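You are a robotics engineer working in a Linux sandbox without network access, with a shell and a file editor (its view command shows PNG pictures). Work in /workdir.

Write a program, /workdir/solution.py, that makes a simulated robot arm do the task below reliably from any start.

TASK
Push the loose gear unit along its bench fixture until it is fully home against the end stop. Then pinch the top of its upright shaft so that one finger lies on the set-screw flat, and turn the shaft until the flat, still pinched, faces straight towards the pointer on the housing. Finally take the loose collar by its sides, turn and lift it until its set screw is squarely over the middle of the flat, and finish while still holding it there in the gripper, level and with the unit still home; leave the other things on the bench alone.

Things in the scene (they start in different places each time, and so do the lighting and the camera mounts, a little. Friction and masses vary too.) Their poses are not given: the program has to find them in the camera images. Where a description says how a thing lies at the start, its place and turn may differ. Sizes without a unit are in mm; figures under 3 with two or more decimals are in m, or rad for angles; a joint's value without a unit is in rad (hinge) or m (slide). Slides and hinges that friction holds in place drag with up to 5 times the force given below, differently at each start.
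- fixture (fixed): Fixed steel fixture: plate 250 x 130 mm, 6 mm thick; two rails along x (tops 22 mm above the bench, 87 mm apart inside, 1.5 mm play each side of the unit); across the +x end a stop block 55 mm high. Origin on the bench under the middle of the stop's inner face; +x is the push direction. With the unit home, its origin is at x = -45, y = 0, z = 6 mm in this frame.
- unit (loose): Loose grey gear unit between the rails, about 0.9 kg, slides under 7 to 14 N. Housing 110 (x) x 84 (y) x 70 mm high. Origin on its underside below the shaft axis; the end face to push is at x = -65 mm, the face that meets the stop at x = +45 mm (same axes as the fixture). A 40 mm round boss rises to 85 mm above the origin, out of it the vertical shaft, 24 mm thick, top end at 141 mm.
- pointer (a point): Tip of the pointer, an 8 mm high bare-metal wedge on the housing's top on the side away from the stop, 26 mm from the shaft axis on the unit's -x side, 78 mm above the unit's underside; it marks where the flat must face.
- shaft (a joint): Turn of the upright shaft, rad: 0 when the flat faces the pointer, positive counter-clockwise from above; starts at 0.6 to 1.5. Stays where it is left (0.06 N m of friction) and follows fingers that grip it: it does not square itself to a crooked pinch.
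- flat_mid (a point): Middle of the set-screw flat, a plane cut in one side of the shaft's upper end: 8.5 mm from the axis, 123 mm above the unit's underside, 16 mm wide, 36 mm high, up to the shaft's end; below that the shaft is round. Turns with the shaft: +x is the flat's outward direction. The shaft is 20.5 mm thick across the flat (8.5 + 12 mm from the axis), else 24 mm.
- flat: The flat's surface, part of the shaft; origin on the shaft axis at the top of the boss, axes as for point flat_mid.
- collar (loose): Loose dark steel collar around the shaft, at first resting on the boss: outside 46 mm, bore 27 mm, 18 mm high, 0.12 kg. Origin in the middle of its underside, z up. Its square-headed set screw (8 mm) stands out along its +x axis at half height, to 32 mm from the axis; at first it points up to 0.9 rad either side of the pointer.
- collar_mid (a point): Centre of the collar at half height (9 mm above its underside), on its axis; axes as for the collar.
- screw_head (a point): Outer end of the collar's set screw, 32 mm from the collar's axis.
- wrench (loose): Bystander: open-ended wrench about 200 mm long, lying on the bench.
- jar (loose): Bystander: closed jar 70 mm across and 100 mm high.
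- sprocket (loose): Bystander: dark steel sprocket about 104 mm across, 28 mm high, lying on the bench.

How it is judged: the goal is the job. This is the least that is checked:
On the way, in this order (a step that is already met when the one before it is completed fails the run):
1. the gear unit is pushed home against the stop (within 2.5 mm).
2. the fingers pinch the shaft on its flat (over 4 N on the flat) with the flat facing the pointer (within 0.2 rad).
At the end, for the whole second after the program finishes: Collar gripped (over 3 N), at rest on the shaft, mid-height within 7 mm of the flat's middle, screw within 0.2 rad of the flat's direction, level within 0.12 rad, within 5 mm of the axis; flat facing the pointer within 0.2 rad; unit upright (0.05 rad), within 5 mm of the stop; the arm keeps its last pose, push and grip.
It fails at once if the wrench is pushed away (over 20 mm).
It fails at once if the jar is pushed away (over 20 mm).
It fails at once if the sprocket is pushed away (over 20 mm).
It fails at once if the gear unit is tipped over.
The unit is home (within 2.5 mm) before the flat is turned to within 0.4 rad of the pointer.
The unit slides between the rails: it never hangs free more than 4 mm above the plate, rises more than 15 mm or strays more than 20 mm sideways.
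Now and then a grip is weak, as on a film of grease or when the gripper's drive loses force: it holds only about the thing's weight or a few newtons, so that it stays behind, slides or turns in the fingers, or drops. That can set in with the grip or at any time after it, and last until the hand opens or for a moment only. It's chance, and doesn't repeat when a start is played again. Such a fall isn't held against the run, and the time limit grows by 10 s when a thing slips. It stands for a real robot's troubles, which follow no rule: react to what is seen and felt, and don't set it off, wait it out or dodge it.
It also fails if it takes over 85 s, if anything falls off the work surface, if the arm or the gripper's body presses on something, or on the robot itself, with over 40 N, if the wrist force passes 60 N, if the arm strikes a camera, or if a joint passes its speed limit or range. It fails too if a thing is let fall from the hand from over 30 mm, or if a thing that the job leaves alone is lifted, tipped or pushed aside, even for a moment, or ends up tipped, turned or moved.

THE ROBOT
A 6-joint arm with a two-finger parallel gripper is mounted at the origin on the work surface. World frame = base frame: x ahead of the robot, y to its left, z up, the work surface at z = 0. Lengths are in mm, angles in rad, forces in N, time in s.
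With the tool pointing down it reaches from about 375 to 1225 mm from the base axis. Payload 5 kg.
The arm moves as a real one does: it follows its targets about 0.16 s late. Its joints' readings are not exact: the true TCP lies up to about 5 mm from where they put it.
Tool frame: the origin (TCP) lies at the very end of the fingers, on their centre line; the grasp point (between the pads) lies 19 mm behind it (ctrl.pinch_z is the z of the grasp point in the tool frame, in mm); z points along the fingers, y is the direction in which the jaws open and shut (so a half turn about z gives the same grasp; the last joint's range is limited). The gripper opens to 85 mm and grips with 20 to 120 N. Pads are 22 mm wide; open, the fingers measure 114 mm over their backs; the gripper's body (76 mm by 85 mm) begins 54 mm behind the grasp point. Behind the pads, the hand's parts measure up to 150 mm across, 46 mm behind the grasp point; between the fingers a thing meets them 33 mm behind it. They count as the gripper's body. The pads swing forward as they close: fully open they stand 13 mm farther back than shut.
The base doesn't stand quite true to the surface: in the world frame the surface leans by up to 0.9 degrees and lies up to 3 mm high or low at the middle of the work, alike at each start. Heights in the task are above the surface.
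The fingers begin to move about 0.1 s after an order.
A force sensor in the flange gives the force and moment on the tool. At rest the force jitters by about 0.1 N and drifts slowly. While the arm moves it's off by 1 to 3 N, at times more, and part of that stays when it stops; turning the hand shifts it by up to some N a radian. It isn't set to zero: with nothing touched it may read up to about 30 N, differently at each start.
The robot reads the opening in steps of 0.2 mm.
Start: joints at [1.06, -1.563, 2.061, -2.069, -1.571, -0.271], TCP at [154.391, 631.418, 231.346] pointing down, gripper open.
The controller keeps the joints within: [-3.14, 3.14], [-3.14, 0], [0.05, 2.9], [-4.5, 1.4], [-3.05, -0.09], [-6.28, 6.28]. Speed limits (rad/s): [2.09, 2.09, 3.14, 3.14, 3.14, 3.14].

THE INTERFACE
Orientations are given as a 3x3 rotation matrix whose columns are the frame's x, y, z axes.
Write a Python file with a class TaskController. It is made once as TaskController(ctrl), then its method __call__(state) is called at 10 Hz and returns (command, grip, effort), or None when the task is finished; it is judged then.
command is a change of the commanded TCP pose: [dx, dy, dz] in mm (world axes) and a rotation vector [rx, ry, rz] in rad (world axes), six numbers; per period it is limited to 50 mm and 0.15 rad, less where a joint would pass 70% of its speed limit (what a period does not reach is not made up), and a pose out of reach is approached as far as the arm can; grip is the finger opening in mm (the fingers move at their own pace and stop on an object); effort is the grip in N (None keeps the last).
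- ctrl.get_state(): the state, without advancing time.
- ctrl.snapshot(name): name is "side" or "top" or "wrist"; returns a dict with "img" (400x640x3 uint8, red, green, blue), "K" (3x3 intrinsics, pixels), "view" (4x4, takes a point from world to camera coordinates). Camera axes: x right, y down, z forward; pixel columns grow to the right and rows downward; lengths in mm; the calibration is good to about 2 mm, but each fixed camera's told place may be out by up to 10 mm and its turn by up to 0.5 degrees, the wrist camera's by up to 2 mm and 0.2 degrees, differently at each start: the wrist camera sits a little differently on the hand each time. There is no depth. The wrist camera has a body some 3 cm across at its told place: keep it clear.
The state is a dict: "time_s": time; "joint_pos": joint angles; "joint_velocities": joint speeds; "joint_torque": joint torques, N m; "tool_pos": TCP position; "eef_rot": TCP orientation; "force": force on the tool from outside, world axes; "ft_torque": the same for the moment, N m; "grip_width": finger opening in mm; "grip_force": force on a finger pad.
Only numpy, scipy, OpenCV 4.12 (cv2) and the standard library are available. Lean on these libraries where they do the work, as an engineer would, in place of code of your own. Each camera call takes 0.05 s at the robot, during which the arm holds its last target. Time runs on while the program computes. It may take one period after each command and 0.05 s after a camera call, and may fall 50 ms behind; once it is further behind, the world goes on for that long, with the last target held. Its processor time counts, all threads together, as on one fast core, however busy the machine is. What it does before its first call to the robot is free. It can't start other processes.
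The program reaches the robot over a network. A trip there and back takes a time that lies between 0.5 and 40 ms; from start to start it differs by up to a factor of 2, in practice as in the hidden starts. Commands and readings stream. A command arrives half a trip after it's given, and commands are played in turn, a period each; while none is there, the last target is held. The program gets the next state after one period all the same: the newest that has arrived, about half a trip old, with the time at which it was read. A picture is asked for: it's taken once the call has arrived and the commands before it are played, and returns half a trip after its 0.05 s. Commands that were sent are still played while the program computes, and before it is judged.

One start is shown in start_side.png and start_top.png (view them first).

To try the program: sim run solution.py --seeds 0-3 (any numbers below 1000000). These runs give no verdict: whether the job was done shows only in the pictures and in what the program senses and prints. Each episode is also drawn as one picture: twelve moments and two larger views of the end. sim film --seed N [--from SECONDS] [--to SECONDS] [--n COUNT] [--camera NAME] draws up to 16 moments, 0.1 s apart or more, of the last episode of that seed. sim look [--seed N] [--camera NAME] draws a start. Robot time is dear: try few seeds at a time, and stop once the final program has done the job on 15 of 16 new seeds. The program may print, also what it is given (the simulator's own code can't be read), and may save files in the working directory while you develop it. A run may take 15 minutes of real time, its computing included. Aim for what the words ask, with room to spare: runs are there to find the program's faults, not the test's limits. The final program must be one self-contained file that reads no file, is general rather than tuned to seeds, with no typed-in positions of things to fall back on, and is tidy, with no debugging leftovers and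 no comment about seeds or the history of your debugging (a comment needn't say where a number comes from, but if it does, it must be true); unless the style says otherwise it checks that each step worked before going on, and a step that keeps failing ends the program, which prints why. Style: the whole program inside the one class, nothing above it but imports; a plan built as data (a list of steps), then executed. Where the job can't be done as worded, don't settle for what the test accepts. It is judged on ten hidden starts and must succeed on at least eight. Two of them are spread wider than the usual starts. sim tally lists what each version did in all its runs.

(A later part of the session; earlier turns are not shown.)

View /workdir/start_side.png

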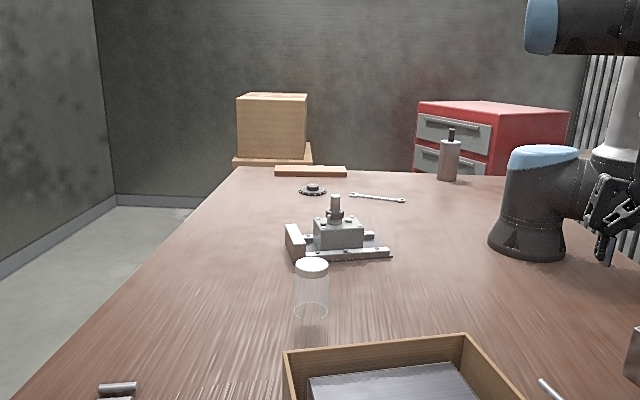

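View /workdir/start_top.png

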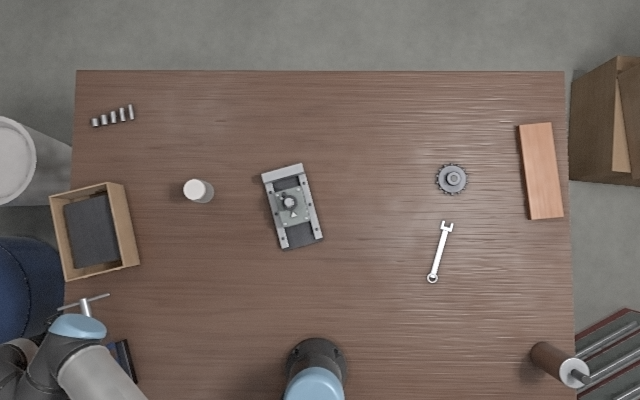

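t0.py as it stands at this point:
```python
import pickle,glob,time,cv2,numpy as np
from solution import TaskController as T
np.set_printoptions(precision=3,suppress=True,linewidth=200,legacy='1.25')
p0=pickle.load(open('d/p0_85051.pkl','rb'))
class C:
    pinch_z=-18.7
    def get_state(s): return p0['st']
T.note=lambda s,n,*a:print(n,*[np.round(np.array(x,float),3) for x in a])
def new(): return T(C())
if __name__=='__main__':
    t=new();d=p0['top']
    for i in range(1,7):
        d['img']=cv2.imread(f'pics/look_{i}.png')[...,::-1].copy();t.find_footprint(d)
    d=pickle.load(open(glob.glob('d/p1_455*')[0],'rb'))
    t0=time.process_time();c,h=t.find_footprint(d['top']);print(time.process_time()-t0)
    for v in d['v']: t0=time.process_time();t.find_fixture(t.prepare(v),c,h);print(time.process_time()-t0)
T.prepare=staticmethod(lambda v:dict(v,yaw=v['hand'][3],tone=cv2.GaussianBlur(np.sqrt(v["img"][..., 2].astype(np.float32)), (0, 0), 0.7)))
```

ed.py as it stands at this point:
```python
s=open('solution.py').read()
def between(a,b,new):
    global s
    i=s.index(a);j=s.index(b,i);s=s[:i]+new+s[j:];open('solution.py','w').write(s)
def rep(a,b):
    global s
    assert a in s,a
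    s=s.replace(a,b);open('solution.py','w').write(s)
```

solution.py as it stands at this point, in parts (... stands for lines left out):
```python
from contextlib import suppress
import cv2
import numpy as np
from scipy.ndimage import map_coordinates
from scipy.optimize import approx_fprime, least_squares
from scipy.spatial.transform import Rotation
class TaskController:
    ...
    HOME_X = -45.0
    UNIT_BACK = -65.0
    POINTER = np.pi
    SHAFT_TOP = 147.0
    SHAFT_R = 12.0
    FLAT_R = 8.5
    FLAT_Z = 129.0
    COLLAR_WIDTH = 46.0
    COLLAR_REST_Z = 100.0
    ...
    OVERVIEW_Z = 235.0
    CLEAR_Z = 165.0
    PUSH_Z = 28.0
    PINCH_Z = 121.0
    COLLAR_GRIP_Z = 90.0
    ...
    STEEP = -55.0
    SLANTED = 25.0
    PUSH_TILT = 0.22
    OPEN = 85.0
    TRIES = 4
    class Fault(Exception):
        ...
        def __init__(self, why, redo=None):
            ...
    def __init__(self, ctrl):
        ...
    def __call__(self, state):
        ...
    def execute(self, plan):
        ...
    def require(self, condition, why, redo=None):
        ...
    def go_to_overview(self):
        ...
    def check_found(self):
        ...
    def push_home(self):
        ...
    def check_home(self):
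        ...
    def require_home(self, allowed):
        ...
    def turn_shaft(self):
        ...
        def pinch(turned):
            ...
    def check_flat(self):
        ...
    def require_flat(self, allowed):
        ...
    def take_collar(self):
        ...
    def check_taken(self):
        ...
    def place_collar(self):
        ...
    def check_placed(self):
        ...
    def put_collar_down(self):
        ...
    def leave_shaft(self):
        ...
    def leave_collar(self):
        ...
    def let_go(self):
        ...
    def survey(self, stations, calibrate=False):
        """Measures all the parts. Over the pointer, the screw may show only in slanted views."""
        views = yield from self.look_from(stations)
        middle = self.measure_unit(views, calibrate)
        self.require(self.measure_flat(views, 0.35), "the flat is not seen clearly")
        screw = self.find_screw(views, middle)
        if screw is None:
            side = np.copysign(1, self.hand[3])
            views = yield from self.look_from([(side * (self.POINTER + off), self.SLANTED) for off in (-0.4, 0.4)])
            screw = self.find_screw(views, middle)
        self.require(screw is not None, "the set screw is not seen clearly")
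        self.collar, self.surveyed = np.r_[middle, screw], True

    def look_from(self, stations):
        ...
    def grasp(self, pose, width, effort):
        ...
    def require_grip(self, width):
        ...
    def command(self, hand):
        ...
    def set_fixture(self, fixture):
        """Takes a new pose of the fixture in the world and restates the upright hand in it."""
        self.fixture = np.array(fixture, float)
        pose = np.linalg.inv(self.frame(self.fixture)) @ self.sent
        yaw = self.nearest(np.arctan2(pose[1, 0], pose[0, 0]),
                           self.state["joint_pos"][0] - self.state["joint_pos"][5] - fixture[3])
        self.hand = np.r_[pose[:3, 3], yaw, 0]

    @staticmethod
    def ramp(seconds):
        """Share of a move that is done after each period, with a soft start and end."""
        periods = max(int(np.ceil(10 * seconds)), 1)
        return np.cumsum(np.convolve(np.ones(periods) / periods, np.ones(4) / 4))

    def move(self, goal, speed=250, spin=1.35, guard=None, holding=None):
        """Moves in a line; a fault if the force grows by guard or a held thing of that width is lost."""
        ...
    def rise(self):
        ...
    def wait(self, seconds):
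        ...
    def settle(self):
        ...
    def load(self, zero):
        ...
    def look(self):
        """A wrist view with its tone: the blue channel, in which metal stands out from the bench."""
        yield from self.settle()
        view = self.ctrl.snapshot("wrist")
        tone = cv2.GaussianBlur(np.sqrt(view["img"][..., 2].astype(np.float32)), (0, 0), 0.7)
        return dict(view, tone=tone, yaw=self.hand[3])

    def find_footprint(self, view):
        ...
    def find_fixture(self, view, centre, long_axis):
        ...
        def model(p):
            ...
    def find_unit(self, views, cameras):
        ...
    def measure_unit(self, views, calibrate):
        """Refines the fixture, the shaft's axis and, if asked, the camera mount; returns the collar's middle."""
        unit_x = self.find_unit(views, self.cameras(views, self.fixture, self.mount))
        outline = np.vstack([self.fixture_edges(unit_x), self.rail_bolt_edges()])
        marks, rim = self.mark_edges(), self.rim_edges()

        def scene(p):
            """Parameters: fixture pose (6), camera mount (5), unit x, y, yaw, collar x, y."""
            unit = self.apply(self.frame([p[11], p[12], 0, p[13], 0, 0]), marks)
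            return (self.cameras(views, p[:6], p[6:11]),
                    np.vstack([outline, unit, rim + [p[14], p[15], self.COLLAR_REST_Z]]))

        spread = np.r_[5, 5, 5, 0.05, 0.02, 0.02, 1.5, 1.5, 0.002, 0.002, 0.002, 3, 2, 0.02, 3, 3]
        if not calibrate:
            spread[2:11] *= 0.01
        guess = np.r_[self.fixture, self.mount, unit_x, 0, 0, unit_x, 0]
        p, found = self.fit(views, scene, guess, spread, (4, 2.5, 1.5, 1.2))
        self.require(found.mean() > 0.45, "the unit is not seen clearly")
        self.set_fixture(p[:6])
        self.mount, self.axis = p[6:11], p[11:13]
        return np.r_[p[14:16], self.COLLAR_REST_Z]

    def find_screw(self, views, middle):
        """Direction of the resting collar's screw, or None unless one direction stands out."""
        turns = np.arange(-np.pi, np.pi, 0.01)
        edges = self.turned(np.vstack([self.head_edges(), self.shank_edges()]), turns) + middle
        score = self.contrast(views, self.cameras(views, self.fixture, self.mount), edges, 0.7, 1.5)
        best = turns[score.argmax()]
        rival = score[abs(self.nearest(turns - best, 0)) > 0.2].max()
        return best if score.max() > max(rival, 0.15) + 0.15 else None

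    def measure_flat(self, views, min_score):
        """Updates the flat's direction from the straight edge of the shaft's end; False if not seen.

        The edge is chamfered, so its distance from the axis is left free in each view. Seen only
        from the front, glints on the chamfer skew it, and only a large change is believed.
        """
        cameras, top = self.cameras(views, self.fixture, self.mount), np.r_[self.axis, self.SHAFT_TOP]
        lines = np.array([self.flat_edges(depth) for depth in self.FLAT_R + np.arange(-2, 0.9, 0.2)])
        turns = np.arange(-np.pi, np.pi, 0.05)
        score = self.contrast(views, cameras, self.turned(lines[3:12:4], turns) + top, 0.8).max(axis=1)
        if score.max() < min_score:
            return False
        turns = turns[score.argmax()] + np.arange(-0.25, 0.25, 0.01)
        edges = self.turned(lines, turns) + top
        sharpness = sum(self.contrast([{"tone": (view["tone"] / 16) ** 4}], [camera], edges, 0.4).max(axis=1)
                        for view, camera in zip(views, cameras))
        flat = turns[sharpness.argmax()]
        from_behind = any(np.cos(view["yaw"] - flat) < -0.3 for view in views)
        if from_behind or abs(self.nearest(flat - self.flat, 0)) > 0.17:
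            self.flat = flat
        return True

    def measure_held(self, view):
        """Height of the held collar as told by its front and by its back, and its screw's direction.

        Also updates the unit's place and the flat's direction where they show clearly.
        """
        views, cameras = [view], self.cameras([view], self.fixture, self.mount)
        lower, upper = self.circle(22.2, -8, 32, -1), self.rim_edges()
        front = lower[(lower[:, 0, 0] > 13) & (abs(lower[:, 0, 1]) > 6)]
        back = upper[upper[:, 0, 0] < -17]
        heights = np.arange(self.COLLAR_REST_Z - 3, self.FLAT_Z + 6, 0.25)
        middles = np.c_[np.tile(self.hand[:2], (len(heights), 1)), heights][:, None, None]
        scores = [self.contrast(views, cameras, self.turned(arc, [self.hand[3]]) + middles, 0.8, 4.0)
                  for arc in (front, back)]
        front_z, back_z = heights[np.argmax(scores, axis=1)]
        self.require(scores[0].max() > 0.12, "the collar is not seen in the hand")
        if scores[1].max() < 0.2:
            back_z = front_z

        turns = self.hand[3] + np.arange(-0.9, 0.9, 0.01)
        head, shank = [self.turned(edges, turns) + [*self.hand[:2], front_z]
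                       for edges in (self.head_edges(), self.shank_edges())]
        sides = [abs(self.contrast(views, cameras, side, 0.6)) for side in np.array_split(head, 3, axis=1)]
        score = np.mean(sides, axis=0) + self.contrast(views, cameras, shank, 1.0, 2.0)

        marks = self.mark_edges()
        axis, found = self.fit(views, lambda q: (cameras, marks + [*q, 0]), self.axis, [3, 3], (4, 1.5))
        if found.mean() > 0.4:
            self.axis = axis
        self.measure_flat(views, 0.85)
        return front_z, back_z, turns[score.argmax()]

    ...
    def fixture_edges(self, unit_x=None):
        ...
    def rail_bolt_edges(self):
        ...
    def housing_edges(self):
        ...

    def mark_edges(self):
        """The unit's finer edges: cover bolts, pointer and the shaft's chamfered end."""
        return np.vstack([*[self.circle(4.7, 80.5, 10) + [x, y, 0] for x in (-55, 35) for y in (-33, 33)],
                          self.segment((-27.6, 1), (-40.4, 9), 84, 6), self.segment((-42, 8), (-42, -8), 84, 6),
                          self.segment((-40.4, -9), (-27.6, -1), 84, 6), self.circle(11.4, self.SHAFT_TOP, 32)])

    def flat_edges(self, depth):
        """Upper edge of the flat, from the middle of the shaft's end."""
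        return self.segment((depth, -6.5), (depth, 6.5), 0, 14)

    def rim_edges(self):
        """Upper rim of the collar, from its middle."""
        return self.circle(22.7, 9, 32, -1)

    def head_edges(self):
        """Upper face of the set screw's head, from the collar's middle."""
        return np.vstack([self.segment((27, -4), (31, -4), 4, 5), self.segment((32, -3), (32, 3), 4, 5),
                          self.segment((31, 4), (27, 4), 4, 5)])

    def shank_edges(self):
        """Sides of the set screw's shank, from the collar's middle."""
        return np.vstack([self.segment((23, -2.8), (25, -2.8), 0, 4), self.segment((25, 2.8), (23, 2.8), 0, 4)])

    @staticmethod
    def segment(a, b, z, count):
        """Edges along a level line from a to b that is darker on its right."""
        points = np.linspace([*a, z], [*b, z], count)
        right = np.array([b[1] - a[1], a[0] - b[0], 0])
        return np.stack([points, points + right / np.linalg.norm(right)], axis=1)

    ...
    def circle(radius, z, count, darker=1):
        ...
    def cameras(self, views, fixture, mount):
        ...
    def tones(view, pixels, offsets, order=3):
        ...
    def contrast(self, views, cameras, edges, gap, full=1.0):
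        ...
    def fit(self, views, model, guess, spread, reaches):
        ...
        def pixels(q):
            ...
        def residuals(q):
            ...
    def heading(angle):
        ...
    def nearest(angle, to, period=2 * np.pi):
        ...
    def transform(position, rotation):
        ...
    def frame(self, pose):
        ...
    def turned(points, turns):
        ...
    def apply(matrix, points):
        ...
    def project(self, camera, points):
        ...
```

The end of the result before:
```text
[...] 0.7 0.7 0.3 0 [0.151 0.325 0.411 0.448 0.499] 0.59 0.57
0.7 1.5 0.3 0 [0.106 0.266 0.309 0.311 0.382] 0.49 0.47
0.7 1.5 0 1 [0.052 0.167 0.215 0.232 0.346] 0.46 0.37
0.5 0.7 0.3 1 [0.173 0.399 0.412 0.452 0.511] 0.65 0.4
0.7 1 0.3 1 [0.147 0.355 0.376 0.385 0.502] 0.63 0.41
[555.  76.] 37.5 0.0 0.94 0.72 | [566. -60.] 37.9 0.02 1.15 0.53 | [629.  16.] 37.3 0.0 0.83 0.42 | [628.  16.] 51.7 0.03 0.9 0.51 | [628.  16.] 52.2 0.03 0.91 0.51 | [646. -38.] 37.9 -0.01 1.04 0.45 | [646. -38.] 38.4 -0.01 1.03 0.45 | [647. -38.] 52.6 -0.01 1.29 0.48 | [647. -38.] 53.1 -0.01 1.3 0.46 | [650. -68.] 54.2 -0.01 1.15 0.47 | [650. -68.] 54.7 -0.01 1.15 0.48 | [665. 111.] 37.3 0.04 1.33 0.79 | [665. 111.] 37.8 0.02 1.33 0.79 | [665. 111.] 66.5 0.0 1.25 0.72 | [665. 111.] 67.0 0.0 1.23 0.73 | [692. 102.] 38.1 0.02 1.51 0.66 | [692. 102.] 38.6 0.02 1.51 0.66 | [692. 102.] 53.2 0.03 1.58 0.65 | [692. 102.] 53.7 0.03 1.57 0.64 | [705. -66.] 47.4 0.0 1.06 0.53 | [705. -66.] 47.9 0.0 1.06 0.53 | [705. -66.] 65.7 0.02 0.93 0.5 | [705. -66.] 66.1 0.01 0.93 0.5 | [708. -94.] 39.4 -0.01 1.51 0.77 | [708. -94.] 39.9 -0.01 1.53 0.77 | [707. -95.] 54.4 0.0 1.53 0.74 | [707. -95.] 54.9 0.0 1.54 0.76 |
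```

```bash
cd /workdir; cat > t6.py <<'E'
from t0 import *
T.note=lambda *a:0
for f in sorted(glob.glob('d/r_*')):
    t=new();V=[t.prepare(v) for v in pickle.load(open(f,'rb'))['snaps'][2:]];t.fixture=V[0]['fixture'];print(f)
    for S,cal in((V[:4],1),(V[4:6],0),([w for w in V if 115<w['hand'][2]<120][-1:],2)):
        if not S:continue
        if cal<2:t.measure_unit(S,cal)
        t.flat=0;t.measure_flat(S,0);K=t.cameras(S,t.fixture,t.mount)
        turns=t.flat+np.arange(-.25,.25,.01)
        lines=np.array([t.segment((-7.5,y),(4,y),0,12) for y in np.arange(-6,6.1,.4)])
        E=t.turned(lines,turns)+[*t.axis,147];R=[]
        for w,k in zip(S,K):
            g=np.diff(t.tones(w,t.project(k,E),[-.3,.3]))[...,0];g-=g.mean((1,2),keepdims=True)
            R.append((g.mean(2)**2).mean(1)/((g**2).mean((1,2))+1e-4))
        R=np.array(R);n=lambda a:t.nearest(a-np.pi,0)
        print('   edge %.2f grain %.2f coh %.2f'%(n(t.flat),n(turns[R.mean(0).argmax()]),R.mean(0).max()),n(turns[R.argmax(1)]),R.max(1),np.median(R.mean(0)).round(2))
E
python3 t6.py
```

```text
d/r_555_76.pkl
   edge 0.81 grain 0.81 coh 0.84 [0.8  0.8  0.81 0.81] [0.917 0.955 0.704 0.799] 0.46
   edge 0.04 grain 0.04 coh 0.87 [0.03 0.05] [0.872 0.881] 0.43
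   edge 0.05 grain 0.04 coh 0.53 [0.04] [0.53] 0.23
d/r_566_-60.pkl
   edge 1.37 grain 1.37 coh 0.91 [1.37 1.37 1.38 1.37] [0.941 0.96  0.827 0.907] 0.35
   edge 0.01 grain 0.01 coh 0.90 [0.01 0.01] [0.876 0.928] 0.35
   edge 0.02 grain 0.00 coh 0.82 [0.] [0.82] 0.36
d/r_571_226.pkl
   edge 0.99 grain 1.07 coh 0.85 [1.07 1.07 1.08 1.07] [0.836 0.88  0.839 0.871] 0.28
   edge 0.02 grain 0.07 coh 0.71 [0.07 0.08] [0.588 0.833] 0.33
d/r_628_16.pkl
   edge 0.84 grain 0.92 coh 0.97 [0.91 0.91 0.92 0.92] [0.972 0.982 0.968 0.963] 0.3
   edge -0.02 grain 0.07 coh 0.95 [0.07 0.07] [0.951 0.948] 0.33
   edge 0.10 grain 0.05 coh 0.76 [0.05] [0.762] 0.34
d/r_647_-38.pkl
   edge 0.91 grain 0.91 coh 0.74 [0.9  0.91 0.91 0.97] [0.805 0.946 0.897 0.388] 0.24
   edge 0.00 grain -0.02 coh 0.78 [-0.01 -0.05] [0.864 0.737] 0.26
   edge -0.00 grain -0.00 coh 0.89 [-0.003] [0.888] 0.21
d/r_650_-68.pkl
   edge 0.78 grain 0.85 coh 0.90 [0.85 0.86 0.84 0.86] [0.919 0.968 0.922 0.798] 0.48
   edge 0.05 grain 0.08 coh 0.87 [0.07 0.08] [0.878 0.867] 0.46
   edge 0.04 grain 0.03 coh 0.87 [0.03] [0.874] 0.38
d/r_665_111.pkl
   edge 0.81 grain 0.83 coh 0.87 [0.83 0.83 0.82 0.83] [0.957 0.866 0.728 0.948] 0.31
   edge 0.01 grain 0.03 coh 0.91 [0.03 0.02] [0.945 0.876] 0.28
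   edge 0.03 grain 0.03 coh 0.96 [0.03] [0.96] 0.21
d/r_676_-19.pkl
   edge 1.05 grain 1.07 coh 0.71 [1.07 1.07 1.07 1.05] [0.934 0.935 0.711 0.252] 0.32
d/r_692_102.pkl
   edge 0.85 grain 0.84 coh 0.62 [0.85 0.81 0.83 0.84] [0.906 0.484 0.493 0.627] 0.3
   edge 0.01 grain 0.01 coh 0.88 [0.01 0.01] [0.867 0.887] 0.41
   edge 0.01 grain 0.00 coh 0.82 [0.] [0.82] 0.29
d/r_705_-66.pkl
   edge 0.59 grain 0.68 coh 0.81 [0.68 0.68 0.69 0.68] [0.957 0.92  0.585 0.776] 0.27
   edge -0.01 grain 0.08 coh 0.68 [0.08 0.08] [0.558 0.811] 0.36
   edge 0.09 grain 0.08 coh 0.62 [0.08] [0.615] 0.24
d/r_706_-29.pkl
   edge 0.53 grain 0.60 coh 0.92 [0.6 0.6 0.6 0.6] [0.829 0.946 0.948 0.961] 0.31
   edge 0.02 grain 0.07 coh 0.86 [0.08 0.05] [0.959 0.777] 0.31
d/r_707_-95.pkl
   edge 1.00 grain 1.07 coh 0.59 [1.07 1.06 1.07 1.08] [0.835 0.59  0.645 0.309] 0.34
   edge 0.02 grain 0.07 coh 0.82 [0.06 0.07] [0.885 0.752] 0.25
   edge 0.07 grain 0.07 coh 0.86 [0.07] [0.865] 0.25
```

```bash
cd /workdir; python3 - <<'E'
from ed import *
between("    def find_screw","    def measure_held",'''    def find_screw(self, views, middle):
        """Likeliest direction of the resting collar's screw, and whether it stands out from the rest.

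        A direction is scored by the faintest sides of the outline, which the pointer can't mimic.
        """
        turns, cameras = np.arange(-np.pi, np.pi, 0.01), self.cameras(views, self.fixture, self.mount)
        sides = [self.contrast(views, cameras, self.turned(side, turns) + middle, 0.5, 0.7)
                 for side in self.head_sides() + self.shank_sides()]
        score = np.sort(sides, axis=0)[:3].mean(axis=0)
        best = turns[score.argmax()]
        rival = score[abs(self.nearest(turns - best, 0)) > 0.2].max()
        return best, score.max() > max(rival, 0.05) + 0.15

    def measure_flat(self, views, min_score):
        """Updates the flat's direction from the shaft's end; False if the flat is not seen.

        The straight edge gives it roughly, as glints on the chamfer skew it. The grinding marks,
        which run square to the flat, give it finely.
        """
        cameras, top = self.cameras(views, self.fixture, self.mount), np.r_[self.axis, self.SHAFT_TOP]
        lines = np.array([self.segment((x, -6.5), (x, 6.5), 0, 14) for x in self.FLAT_R - np.array([1.4, 0.6, -0.2])])
        turns = np.arange(-np.pi, np.pi, 0.025)
        score = self.contrast(views, cameras, self.turned(lines, turns) + top, 0.8).max(axis=1)
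        if score.max() < min_score:
            return False
        rough = turns[score.argmax()]

        turns = rough + np.arange(-0.3, 0.3, 0.01)
        lines = np.array([self.segment((-7.5, y), (4, y), 0, 12) for y in np.linspace(-6, 6, 31)])
        marks = self.turned(lines, turns) + top
        slopes = np.array([np.diff(self.tones(view, self.project(camera, marks), [-0.3, 0.3]))[..., 0]
                           for view, camera in zip(views, cameras)])
        coherence = np.mean(slopes.mean(axis=3).var(axis=2) / (slopes.var(axis=(2, 3)) + 1e-4), axis=0)
        self.flat = turns[coherence.argmax()] if coherence.max() > 0.35 else rough
        return True

''')
between("        turns = self.hand[3] + np.arange(-0.9","        marks = self.mark_edges()",'''        turns, middle = self.hand[3] + np.arange(-0.5, 0.5, 0.01), np.r_[self.hand[:2], front_z]
        head = [abs(self.contrast(views, cameras, self.turned(side, turns) + middle, 0.6))
                for side in self.head_sides()]
        shank = [self.contrast(views, cameras, self.turned(side, turns) + middle, 1.0, 2.0)
                 for side in self.shank_sides()]
        score = np.mean(head, axis=0) + np.mean(shank, axis=0)
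        self.require(score.max() > 0.5, "the set screw is not seen between the fingers")

''')
between("    def flat_edges","    def rim_edges","")
between("    def head_edges","    @staticmethod\n    def segment",'''    def head_sides(self):
        """Outer three sides of the upper face of the set screw's head, from the collar's middle."""
        return [self.segment((27, -3.7), (31, -3.7), 4, 5), self.segment((31.7, -3), (31.7, 3), 4, 5),
                self.segment((31, 3.7), (27, 3.7), 4, 5)]

    def shank_sides(self):
        """Both sides of the set screw's shank, from the collar's middle."""
        return [self.segment((23, -2.5), (25, -2.5), 0, 4), self.segment((25, 2.5), (23, 2.5), 0, 4)]

''')
between("        screw = self.find_screw(views, middle)","        self.collar, self.surveyed",'''        screw, clear = self.find_screw(views, middle)
        for side in (screw, self.POINTER):
            if not clear:
                yaw = self.nearest(side, np.clip(self.hand[3], -1, 1))
                slanted = yield from self.look_from([(yaw - 0.3, self.SLANTED), (yaw + 0.3, self.SLANTED)])
                screw, clear = self.find_screw(views + slanted, middle)
        self.require(clear, "the set screw is not seen clearly")
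''')
rep(", tone=tone, yaw=self.hand[3])",", tone=tone)")
rep('''"""Refines the fixture, the shaft's axis and, if asked, the camera mount; returns the collar's middle."""''','''"""Refines the fixture, the shaft's axis and (to calibrate) the mount; returns the collar's middle."""''')
E
cat > t7.py <<'E'
from t0 import *
for f in sorted(glob.glob('d/r_*')):
    t=new();V=[t.prepare(v) for v in pickle.load(open(f,'rb'))['snaps'][2:]];t.fixture=V[0]['fixture'];o=[]
    U=[w for w in V[4:] if w['hand'][2]>150]
    for i,S in enumerate([V[:4]]+[U[i:i+2] for i in range(0,len(U),2)]):
        m=t.measure_unit(S,i==0);ok=t.measure_flat(S,.35);a,c=t.find_screw(S,m);o.append('%.2f/%.2f%s'%(t.nearest(t.flat-np.pi,0),a,'' if c and ok else '???'))
    for w in V:
        if 115<w['hand'][2]<120:
            t.hand=w['hand'];a,b,c=t.measure_held(w);o.append('H[%.1f %.1f %.2f %.2f]'%(a-129,b-129,c-t.hand[3],t.nearest(t.flat-np.pi,0)))
    print(*o)
E
python3 t7.py; sim run solution.py --seeds 100-100;  sim run solution.py --seeds 102-102
```

```text
0.80/0.29 0.04/0.29 H[-0.2 -0.8 0.00 0.04]
1.37/-0.80 0.01/-0.80 H[0.5 -0.5 0.00 0.01]
1.07/0.47 0.07/0.47 0.08/0.47 0.08/0.47 0.08/0.48
0.91/-0.70 0.07/-0.71 0.07/3.13 H[0.0 -0.2 0.00 0.05] H[-1.2 -1.0 0.02 0.05] H[-1.2 -1.0 0.02 0.05]
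0.91/0.59 -0.03/0.60 0.00/-3.14 H[-0.5 -1.0 0.00 -0.00] H[-0.5 -0.8 0.00 -0.00] H[0.5 -0.8 -0.01 -0.01] H[0.5 -0.8 -0.01 -0.01]
0.85/0.88 0.08/0.89 0.08/-0.09 0.07/0.88 0.04/0.88 H[-0.5 -0.5 -0.01 0.03] H[-0.5 -0.5 -0.01 0.03]
0.83/-0.47 0.03/-0.48 0.03/-3.12 0.03/-3.13 H[0.2 -0.8 0.00 0.03] H[0.2 -0.8 0.00 0.03] H[-0.8 -1.0 0.00 0.03] H[-0.8 -1.0 0.00 0.03]
1.07/-0.19
0.83/-0.35 0.01/-0.35 0.01/-3.12 H[1.0 1.0 0.01 0.01] H[0.2 0.2 0.02 0.01] H[-0.5 -0.5 0.03 0.01] H[-0.5 -0.5 0.03 0.01]
0.67/-0.01 0.08/-0.02 0.08/-0.34 0.08/3.09 H[-0.8 -1.0 0.00 0.08] H[-0.5 -1.0 0.00 0.08] H[-1.8 -1.2 0.02 0.08] H[-1.8 -1.2 0.02 0.08]
0.60/0.59 0.06/0.58 0.06/0.59 0.06/0.59 0.06/0.59
1.06/-0.23 0.06/-0.24 0.07/-3.12 H[-0.2 -0.8 -0.02 0.06] H[-0.2 -0.8 -0.02 0.07] H[-1.0 -1.0 0.00 0.06] H[-1.0 -1.0 0.00 0.07]
seed 100: ran (41.8 s, 0.65 s of it while the program computed)
  peaks (forces smoothed over 0.04 s; joint_speed as a share of its limit): {'wrist_N': 17.41, 'joint_speed': 0.45}
  printed:
    Unit 0.4 mm off the stop, flat -0.00 rad, screw -0.00 rad, collar height -0.5 mm, tilt +0.01 rad, grip 51 N.
    Done: the collar is held with its screw over the flat.
seed 100 drawn, picture: /workdir/pics/film_22_100.png
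1 run
seed 102: ran (39.32 s, 0.65 s of it while the program computed)
  peaks (forces smoothed over 0.04 s; joint_speed as a share of its limit): {'wrist_N': 15.28, 'joint_speed': 0.46}
  printed:
    Unit -0.4 mm off the stop, flat -0.01 rad, screw +0.05 rad, collar height +0.6 mm, tilt +0.04 rad, grip 51 N.
    Done: the collar is held with its screw over the flat.
seed 102 drawn, picture: /workdir/pics/film_23_102.png
1 run
```

```bash
cd /workdir; sed -i 's/max(rival, 0.05) + 0.15/max(rival, 0.15) + 0.15/' solution.py; python3 t7.py | grep -F '???'; awk 'length>120' solution.py; sim run solution.py --seeds 200-207 | tee a.txt | grep -v drawn
```

```text
seed 200: ran (39.6 s, 0.67 s of it while the program computed)
  peaks (forces smoothed over 0.04 s; joint_speed as a share of its limit): {'wrist_N': 10.61, 'joint_speed': 0.45}
  printed:
    Unit 0.3 mm off the stop, flat +0.01 rad, screw +0.03 rad, collar height +0.5 mm, tilt +0.00 rad, grip 51 N.
    Done: the collar is held with its screw over the flat.
seed 201: ran (40.73 s, 0.66 s of it while the program computed)
  peaks (forces smoothed over 0.04 s; joint_speed as a share of its limit): {'wrist_N': 14.52, 'joint_speed': 0.48}
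  printed:
    Unit -0.0 mm off the stop, flat -0.01 rad, screw +0.02 rad, collar height -0.8 mm, tilt +0.00 rad, grip 51 N.
    Done: the collar is held with its screw over the flat.
seed 202: ran (41.32 s, 0.65 s of it while the program computed)
  peaks (forces smoothed over 0.04 s; joint_speed as a share of its limit): {'wrist_N': 10.27, 'joint_speed': 0.5}
  printed:
    Unit -0.4 mm off the stop, flat +0.00 rad, screw -0.00 rad, collar height +0.0 mm, tilt +0.02 rad, grip 51 N.
    Done: the collar is held with its screw over the flat.
seed 203: ran (39.88 s, 0.67 s of it while the program computed)
  peaks (forces smoothed over 0.04 s; joint_speed as a share of its limit): {'wrist_N': 10.26, 'joint_speed': 0.49}
  printed:
    Unit 0.1 mm off the stop, flat +0.00 rad, screw +0.01 rad, collar height +0.2 mm, tilt +0.02 rad, grip 51 N.
    Done: the collar is held with its screw over the flat.
seed 204: ran (40.23 s, 0.66 s of it while the program computed)
  peaks (forces smoothed over 0.04 s; joint_speed as a share of its limit): {'wrist_N': 16.94, 'joint_speed': 0.45}
  printed:
    Unit 0.1 mm off the stop, flat +0.00 rad, screw +0.05 rad, collar height +1.5 mm, tilt +0.00 rad, grip 51 N.
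    Done: the collar is held with its screw over the flat.
seed 205: ran (39.95 s, 0.64 s of it while the program computed)
  peaks (forces smoothed over 0.04 s; joint_speed as a share of its limit): {'wrist_N': 12.86, 'joint_speed': 0.48}
  printed:
    Unit 0.2 mm off the stop, flat +0.00 rad, screw +0.03 rad, collar height -0.5 mm, tilt +0.00 rad, grip 51 N.
    Done: the collar is held with its screw over the flat.
seed 206: ran (40.01 s, 0.66 s of it while the program computed)
  peaks (forces smoothed over 0.04 s; joint_speed as a share of its limit): {'wrist_N': 17.75, 'joint_speed': 0.47}
  printed:
    Unit 0.3 mm off the stop, flat +0.00 rad, screw +0.01 rad, collar height -0.9 mm, tilt +0.01 rad, grip 51 N.
    Done: the collar is held with its screw over the flat.
seed 207: ran (39.61 s, 0.65 s of it while the program computed)
  peaks (forces smoothed over 0.04 s; joint_speed as a share of its limit): {'wrist_N': 12.42, 'joint_speed': 0.56}
  printed:
    Unit -0.0 mm off the stop, flat -0.03 rad, screw +0.06 rad, collar height +0.0 mm, tilt +0.00 rad, grip 51 N.
    Done: the collar is held with its screw over the flat.
8 run
```

```bash
cd /workdir; sim run solution.py --seeds 208-215 | tee -a a.txt | grep -v drawn; python3 - <<'E'
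import re,cv2,numpy as np
I=[cv2.imread(f) for f in re.findall(r'/workdir/pics/\S+',open('a.txt').read())]
g=lambda L,n:np.vstack([np.hstack(L[i:i+n]) for i in range(0,16,n)])
cv2.imwrite('m.png',g([cv2.resize(i[800:1050,170:420],None,fx=1.6,fy=1.6,interpolation=cv2.INTER_CUBIC) for i in I],4))
cv2.imwrite('m2.png',g([i[760:1060,680:1130] for i in I],4))
E
sim tally
```

View /workdir/m.png

View /workdir/m2.png

```text
seed 208: ran (40.15 s, 0.68 s of it while the program computed)
  peaks (forces smoothed over 0.04 s; joint_speed as a share of its limit): {'wrist_N': 17.79, 'joint_speed': 0.47}
  printed:
    Unit 0.1 mm off the stop, flat +0.00 rad, screw +0.03 rad, collar height -0.8 mm, tilt +0.01 rad, grip 51 N.
    Done: the collar is held with its screw over the flat.
seed 209: ran (40.63 s, 0.69 s of it while the program computed)
  peaks (forces smoothed over 0.04 s; joint_speed as a share of its limit): {'wrist_N': 15.35, 'joint_speed': 0.45}
  printed:
    Unit 0.2 mm off the stop, flat +0.00 rad, screw +0.01 rad, collar height -0.2 mm, tilt +0.00 rad, grip 51 N.
    Done: the collar is held with its screw over the flat.
seed 210: ran (41.34 s, 0.68 s of it while the program computed)
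  peaks (forces smoothed over 0.04 s; joint_speed as a share of its limit): {'wrist_N': 14.73, 'joint_speed': 0.49}
  printed:
    Unit -0.1 mm off the stop, flat +0.00 rad, screw +0.02 rad, collar height +0.2 mm, tilt +0.00 rad, grip 51 N.
    Done: the collar is held with its screw over the flat.
seed 211: ran (40.24 s, 0.68 s of it while the program computed)
  peaks (forces smoothed over 0.04 s; joint_speed as a share of its limit): {'wrist_N': 13.43, 'joint_speed': 0.49}
  printed:
    Unit 0.5 mm off the stop, flat +0.00 rad, screw -0.01 rad, collar height -0.5 mm, tilt +0.02 rad, grip 51 N.
    Done: the collar is held with its screw over the flat.
seed 212: ran (42.19 s, 0.62 s of it while the program computed)
  peaks (forces smoothed over 0.04 s; joint_speed as a share of its limit): {'wrist_N': 14.13, 'joint_speed': 0.5}
  printed:
    Unit -0.4 mm off the stop, flat +0.03 rad, screw -0.12 rad, collar height -0.8 mm, tilt +0.01 rad, grip 51 N.
    Done: the collar is held with its screw over the flat.
seed 213: ran (40.41 s, 0.64 s of it while the program computed)
  peaks (forces smoothed over 0.04 s; joint_speed as a share of its limit): {'wrist_N': 16.5, 'joint_speed': 0.47}
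  printed:
    Unit 0.5 mm off the stop, flat +0.00 rad, screw +0.01 rad, collar height -0.5 mm, tilt +0.00 rad, grip 51 N.
    Done: the collar is held with its screw over the flat.
seed 214: ran (39.62 s, 0.67 s of it while the program computed)
  peaks (forces smoothed over 0.04 s; joint_speed as a share of its limit): {'wrist_N': 9.74, 'joint_speed': 0.51}
  printed:
    Unit -0.7 mm off the stop, flat -0.01 rad, screw +0.05 rad, collar height -1.2 mm, tilt +0.00 rad, grip 51 N.
    Done: the collar is held with its screw over the flat.
seed 215: ran (40.64 s, 0.68 s of it while the program computed)
  peaks (forces smoothed over 0.04 s; joint_speed as a share of its limit): {'wrist_N': 13.01, 'joint_speed': 0.49}
  printed:
    Unit -0.2 mm off the stop, flat +0.01 rad, screw +0.04 rad, collar height -0.1 mm, tilt +0.01 rad, grip 51 N.
    Done: the collar is held with its screw over the flat.
8 run
version 1, probe0.py: 1 runs, on seeds 0; peak wrist force 0 N, highest fall 0 mm, largest shift of a thing to be left alone 0 mm
version 2, probe1.py: 2 runs, on seeds 1-2; peak wrist force 1 N, highest fall 0 mm, largest shift of a thing to be left alone 0 mm
version 3, dev.py: 2 runs, on seeds 3-4; peak wrist force 48 N, highest fall 0 mm, largest shift of a thing to be left alone 0 mm
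version 4, dev.py: 2 runs, on seeds 0-1; peak wrist force 18 N, highest fall 0 mm, largest shift of a thing to be left alone 0 mm
version 5, dev.py: 2 runs, on seeds 5-6; peak wrist force 15 N, highest fall 0 mm, largest shift of a thing to be left alone 0 mm
version 6, dev.py: 3 runs, on seeds 7-9; peak wrist force 16 N, highest fall 0 mm, largest shift of a thing to be left alone 0 mm
version 7, dev.py: 3 runs, on seeds 7,10-11; peak wrist force 16 N, highest fall 0 mm, largest shift of a thing to be left alone 0 mm
version 8, solution.py: 4 runs, on seeds 100-103; peak wrist force 17 N, highest fall 0 mm, largest shift of a thing to be left alone 0 mm
version 9, dev.py: 2 runs, on seeds 100,102; peak wrist force 18 N, highest fall 0 mm, largest shift of a thing to be left alone 0 mm
version 10, solution.py: 2 runs, on seeds 100,102; peak wrist force 17 N, highest fall 0 mm, largest shift of a thing to be left alone 0 mm
version 11, solution.py as it stands: 16 runs, on seeds 200-215; peak wrist force 18 N, highest fall 0 mm, largest shift of a thing to be left alone 0 mm
```

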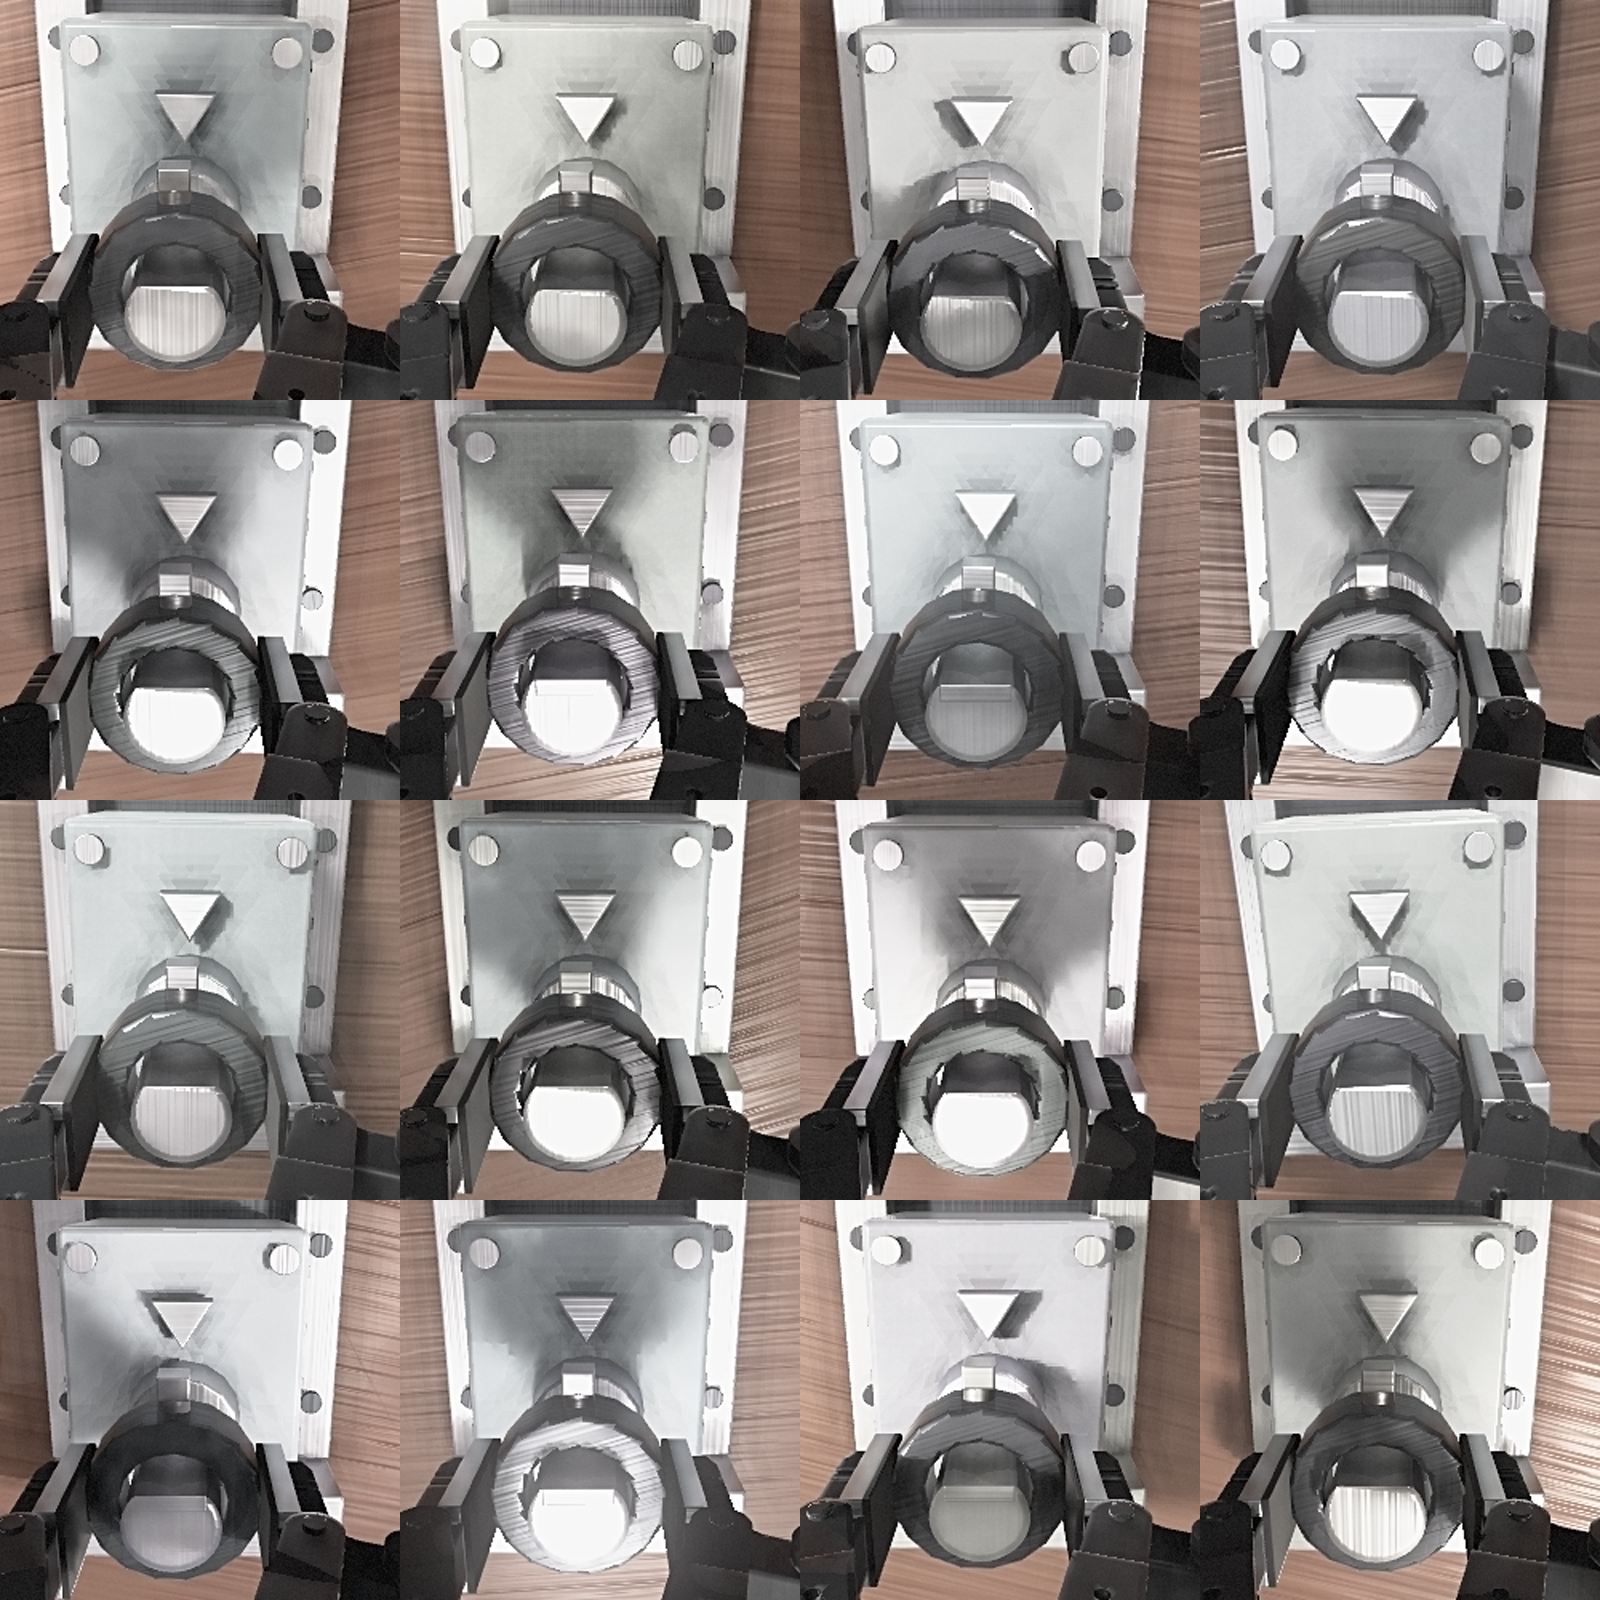

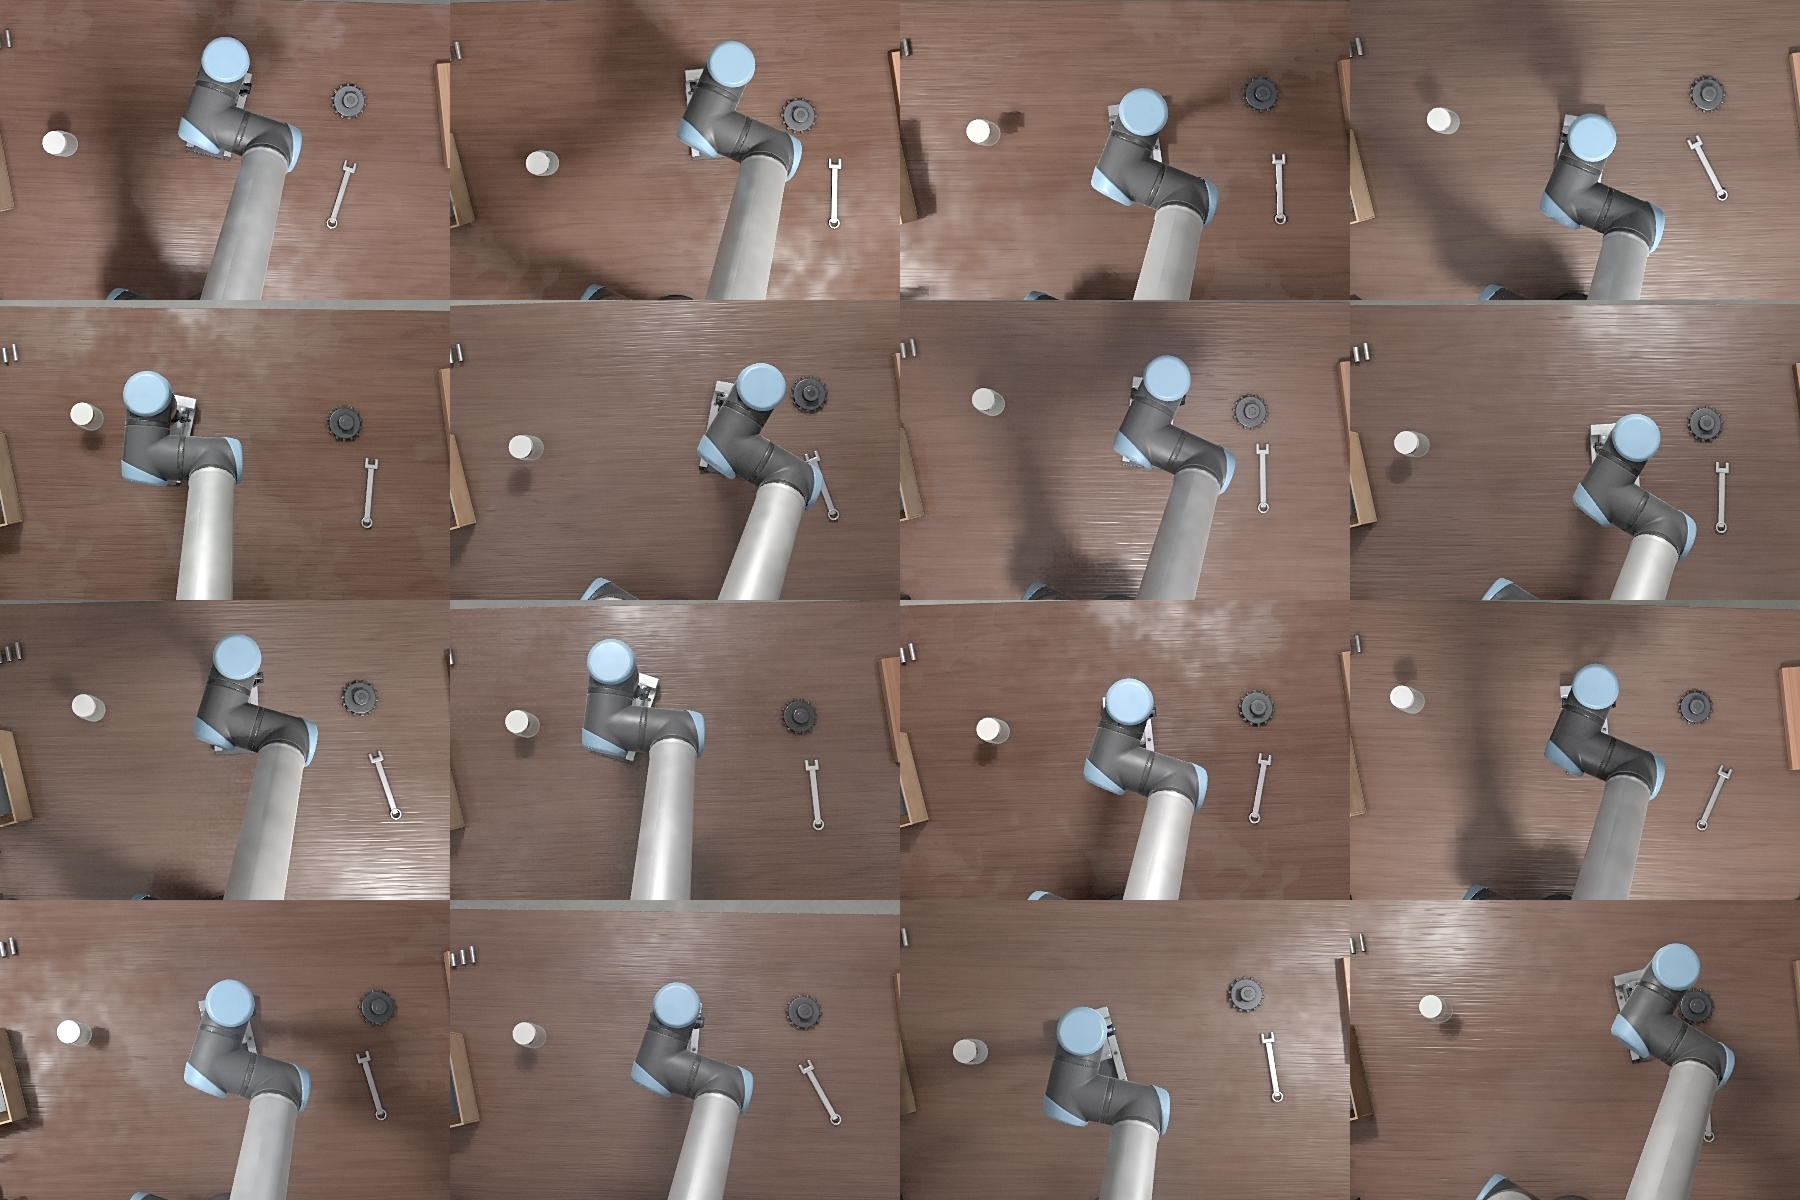

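```bash
cd /workdir; rm -rf d __pycache__ t[0-7].py probe[01].py rect.py lg.py ed.py dev.py tail.py force.py with_notes.py o.txt a.txt m.png m2.png; ls; grep -nE "note|seed|open\(|pickle" solution.py; wc -l solution.py; sim tally | tail -1
```

```text
pics
solution.py
start_side.png
start_top.png
649 solution.py
version 11, solution.py as it stands: 16 runs, on seeds 200-215; peak wrist force 18 N, highest fall 0 mm, largest shift of a thing to be left alone 0 mm
```

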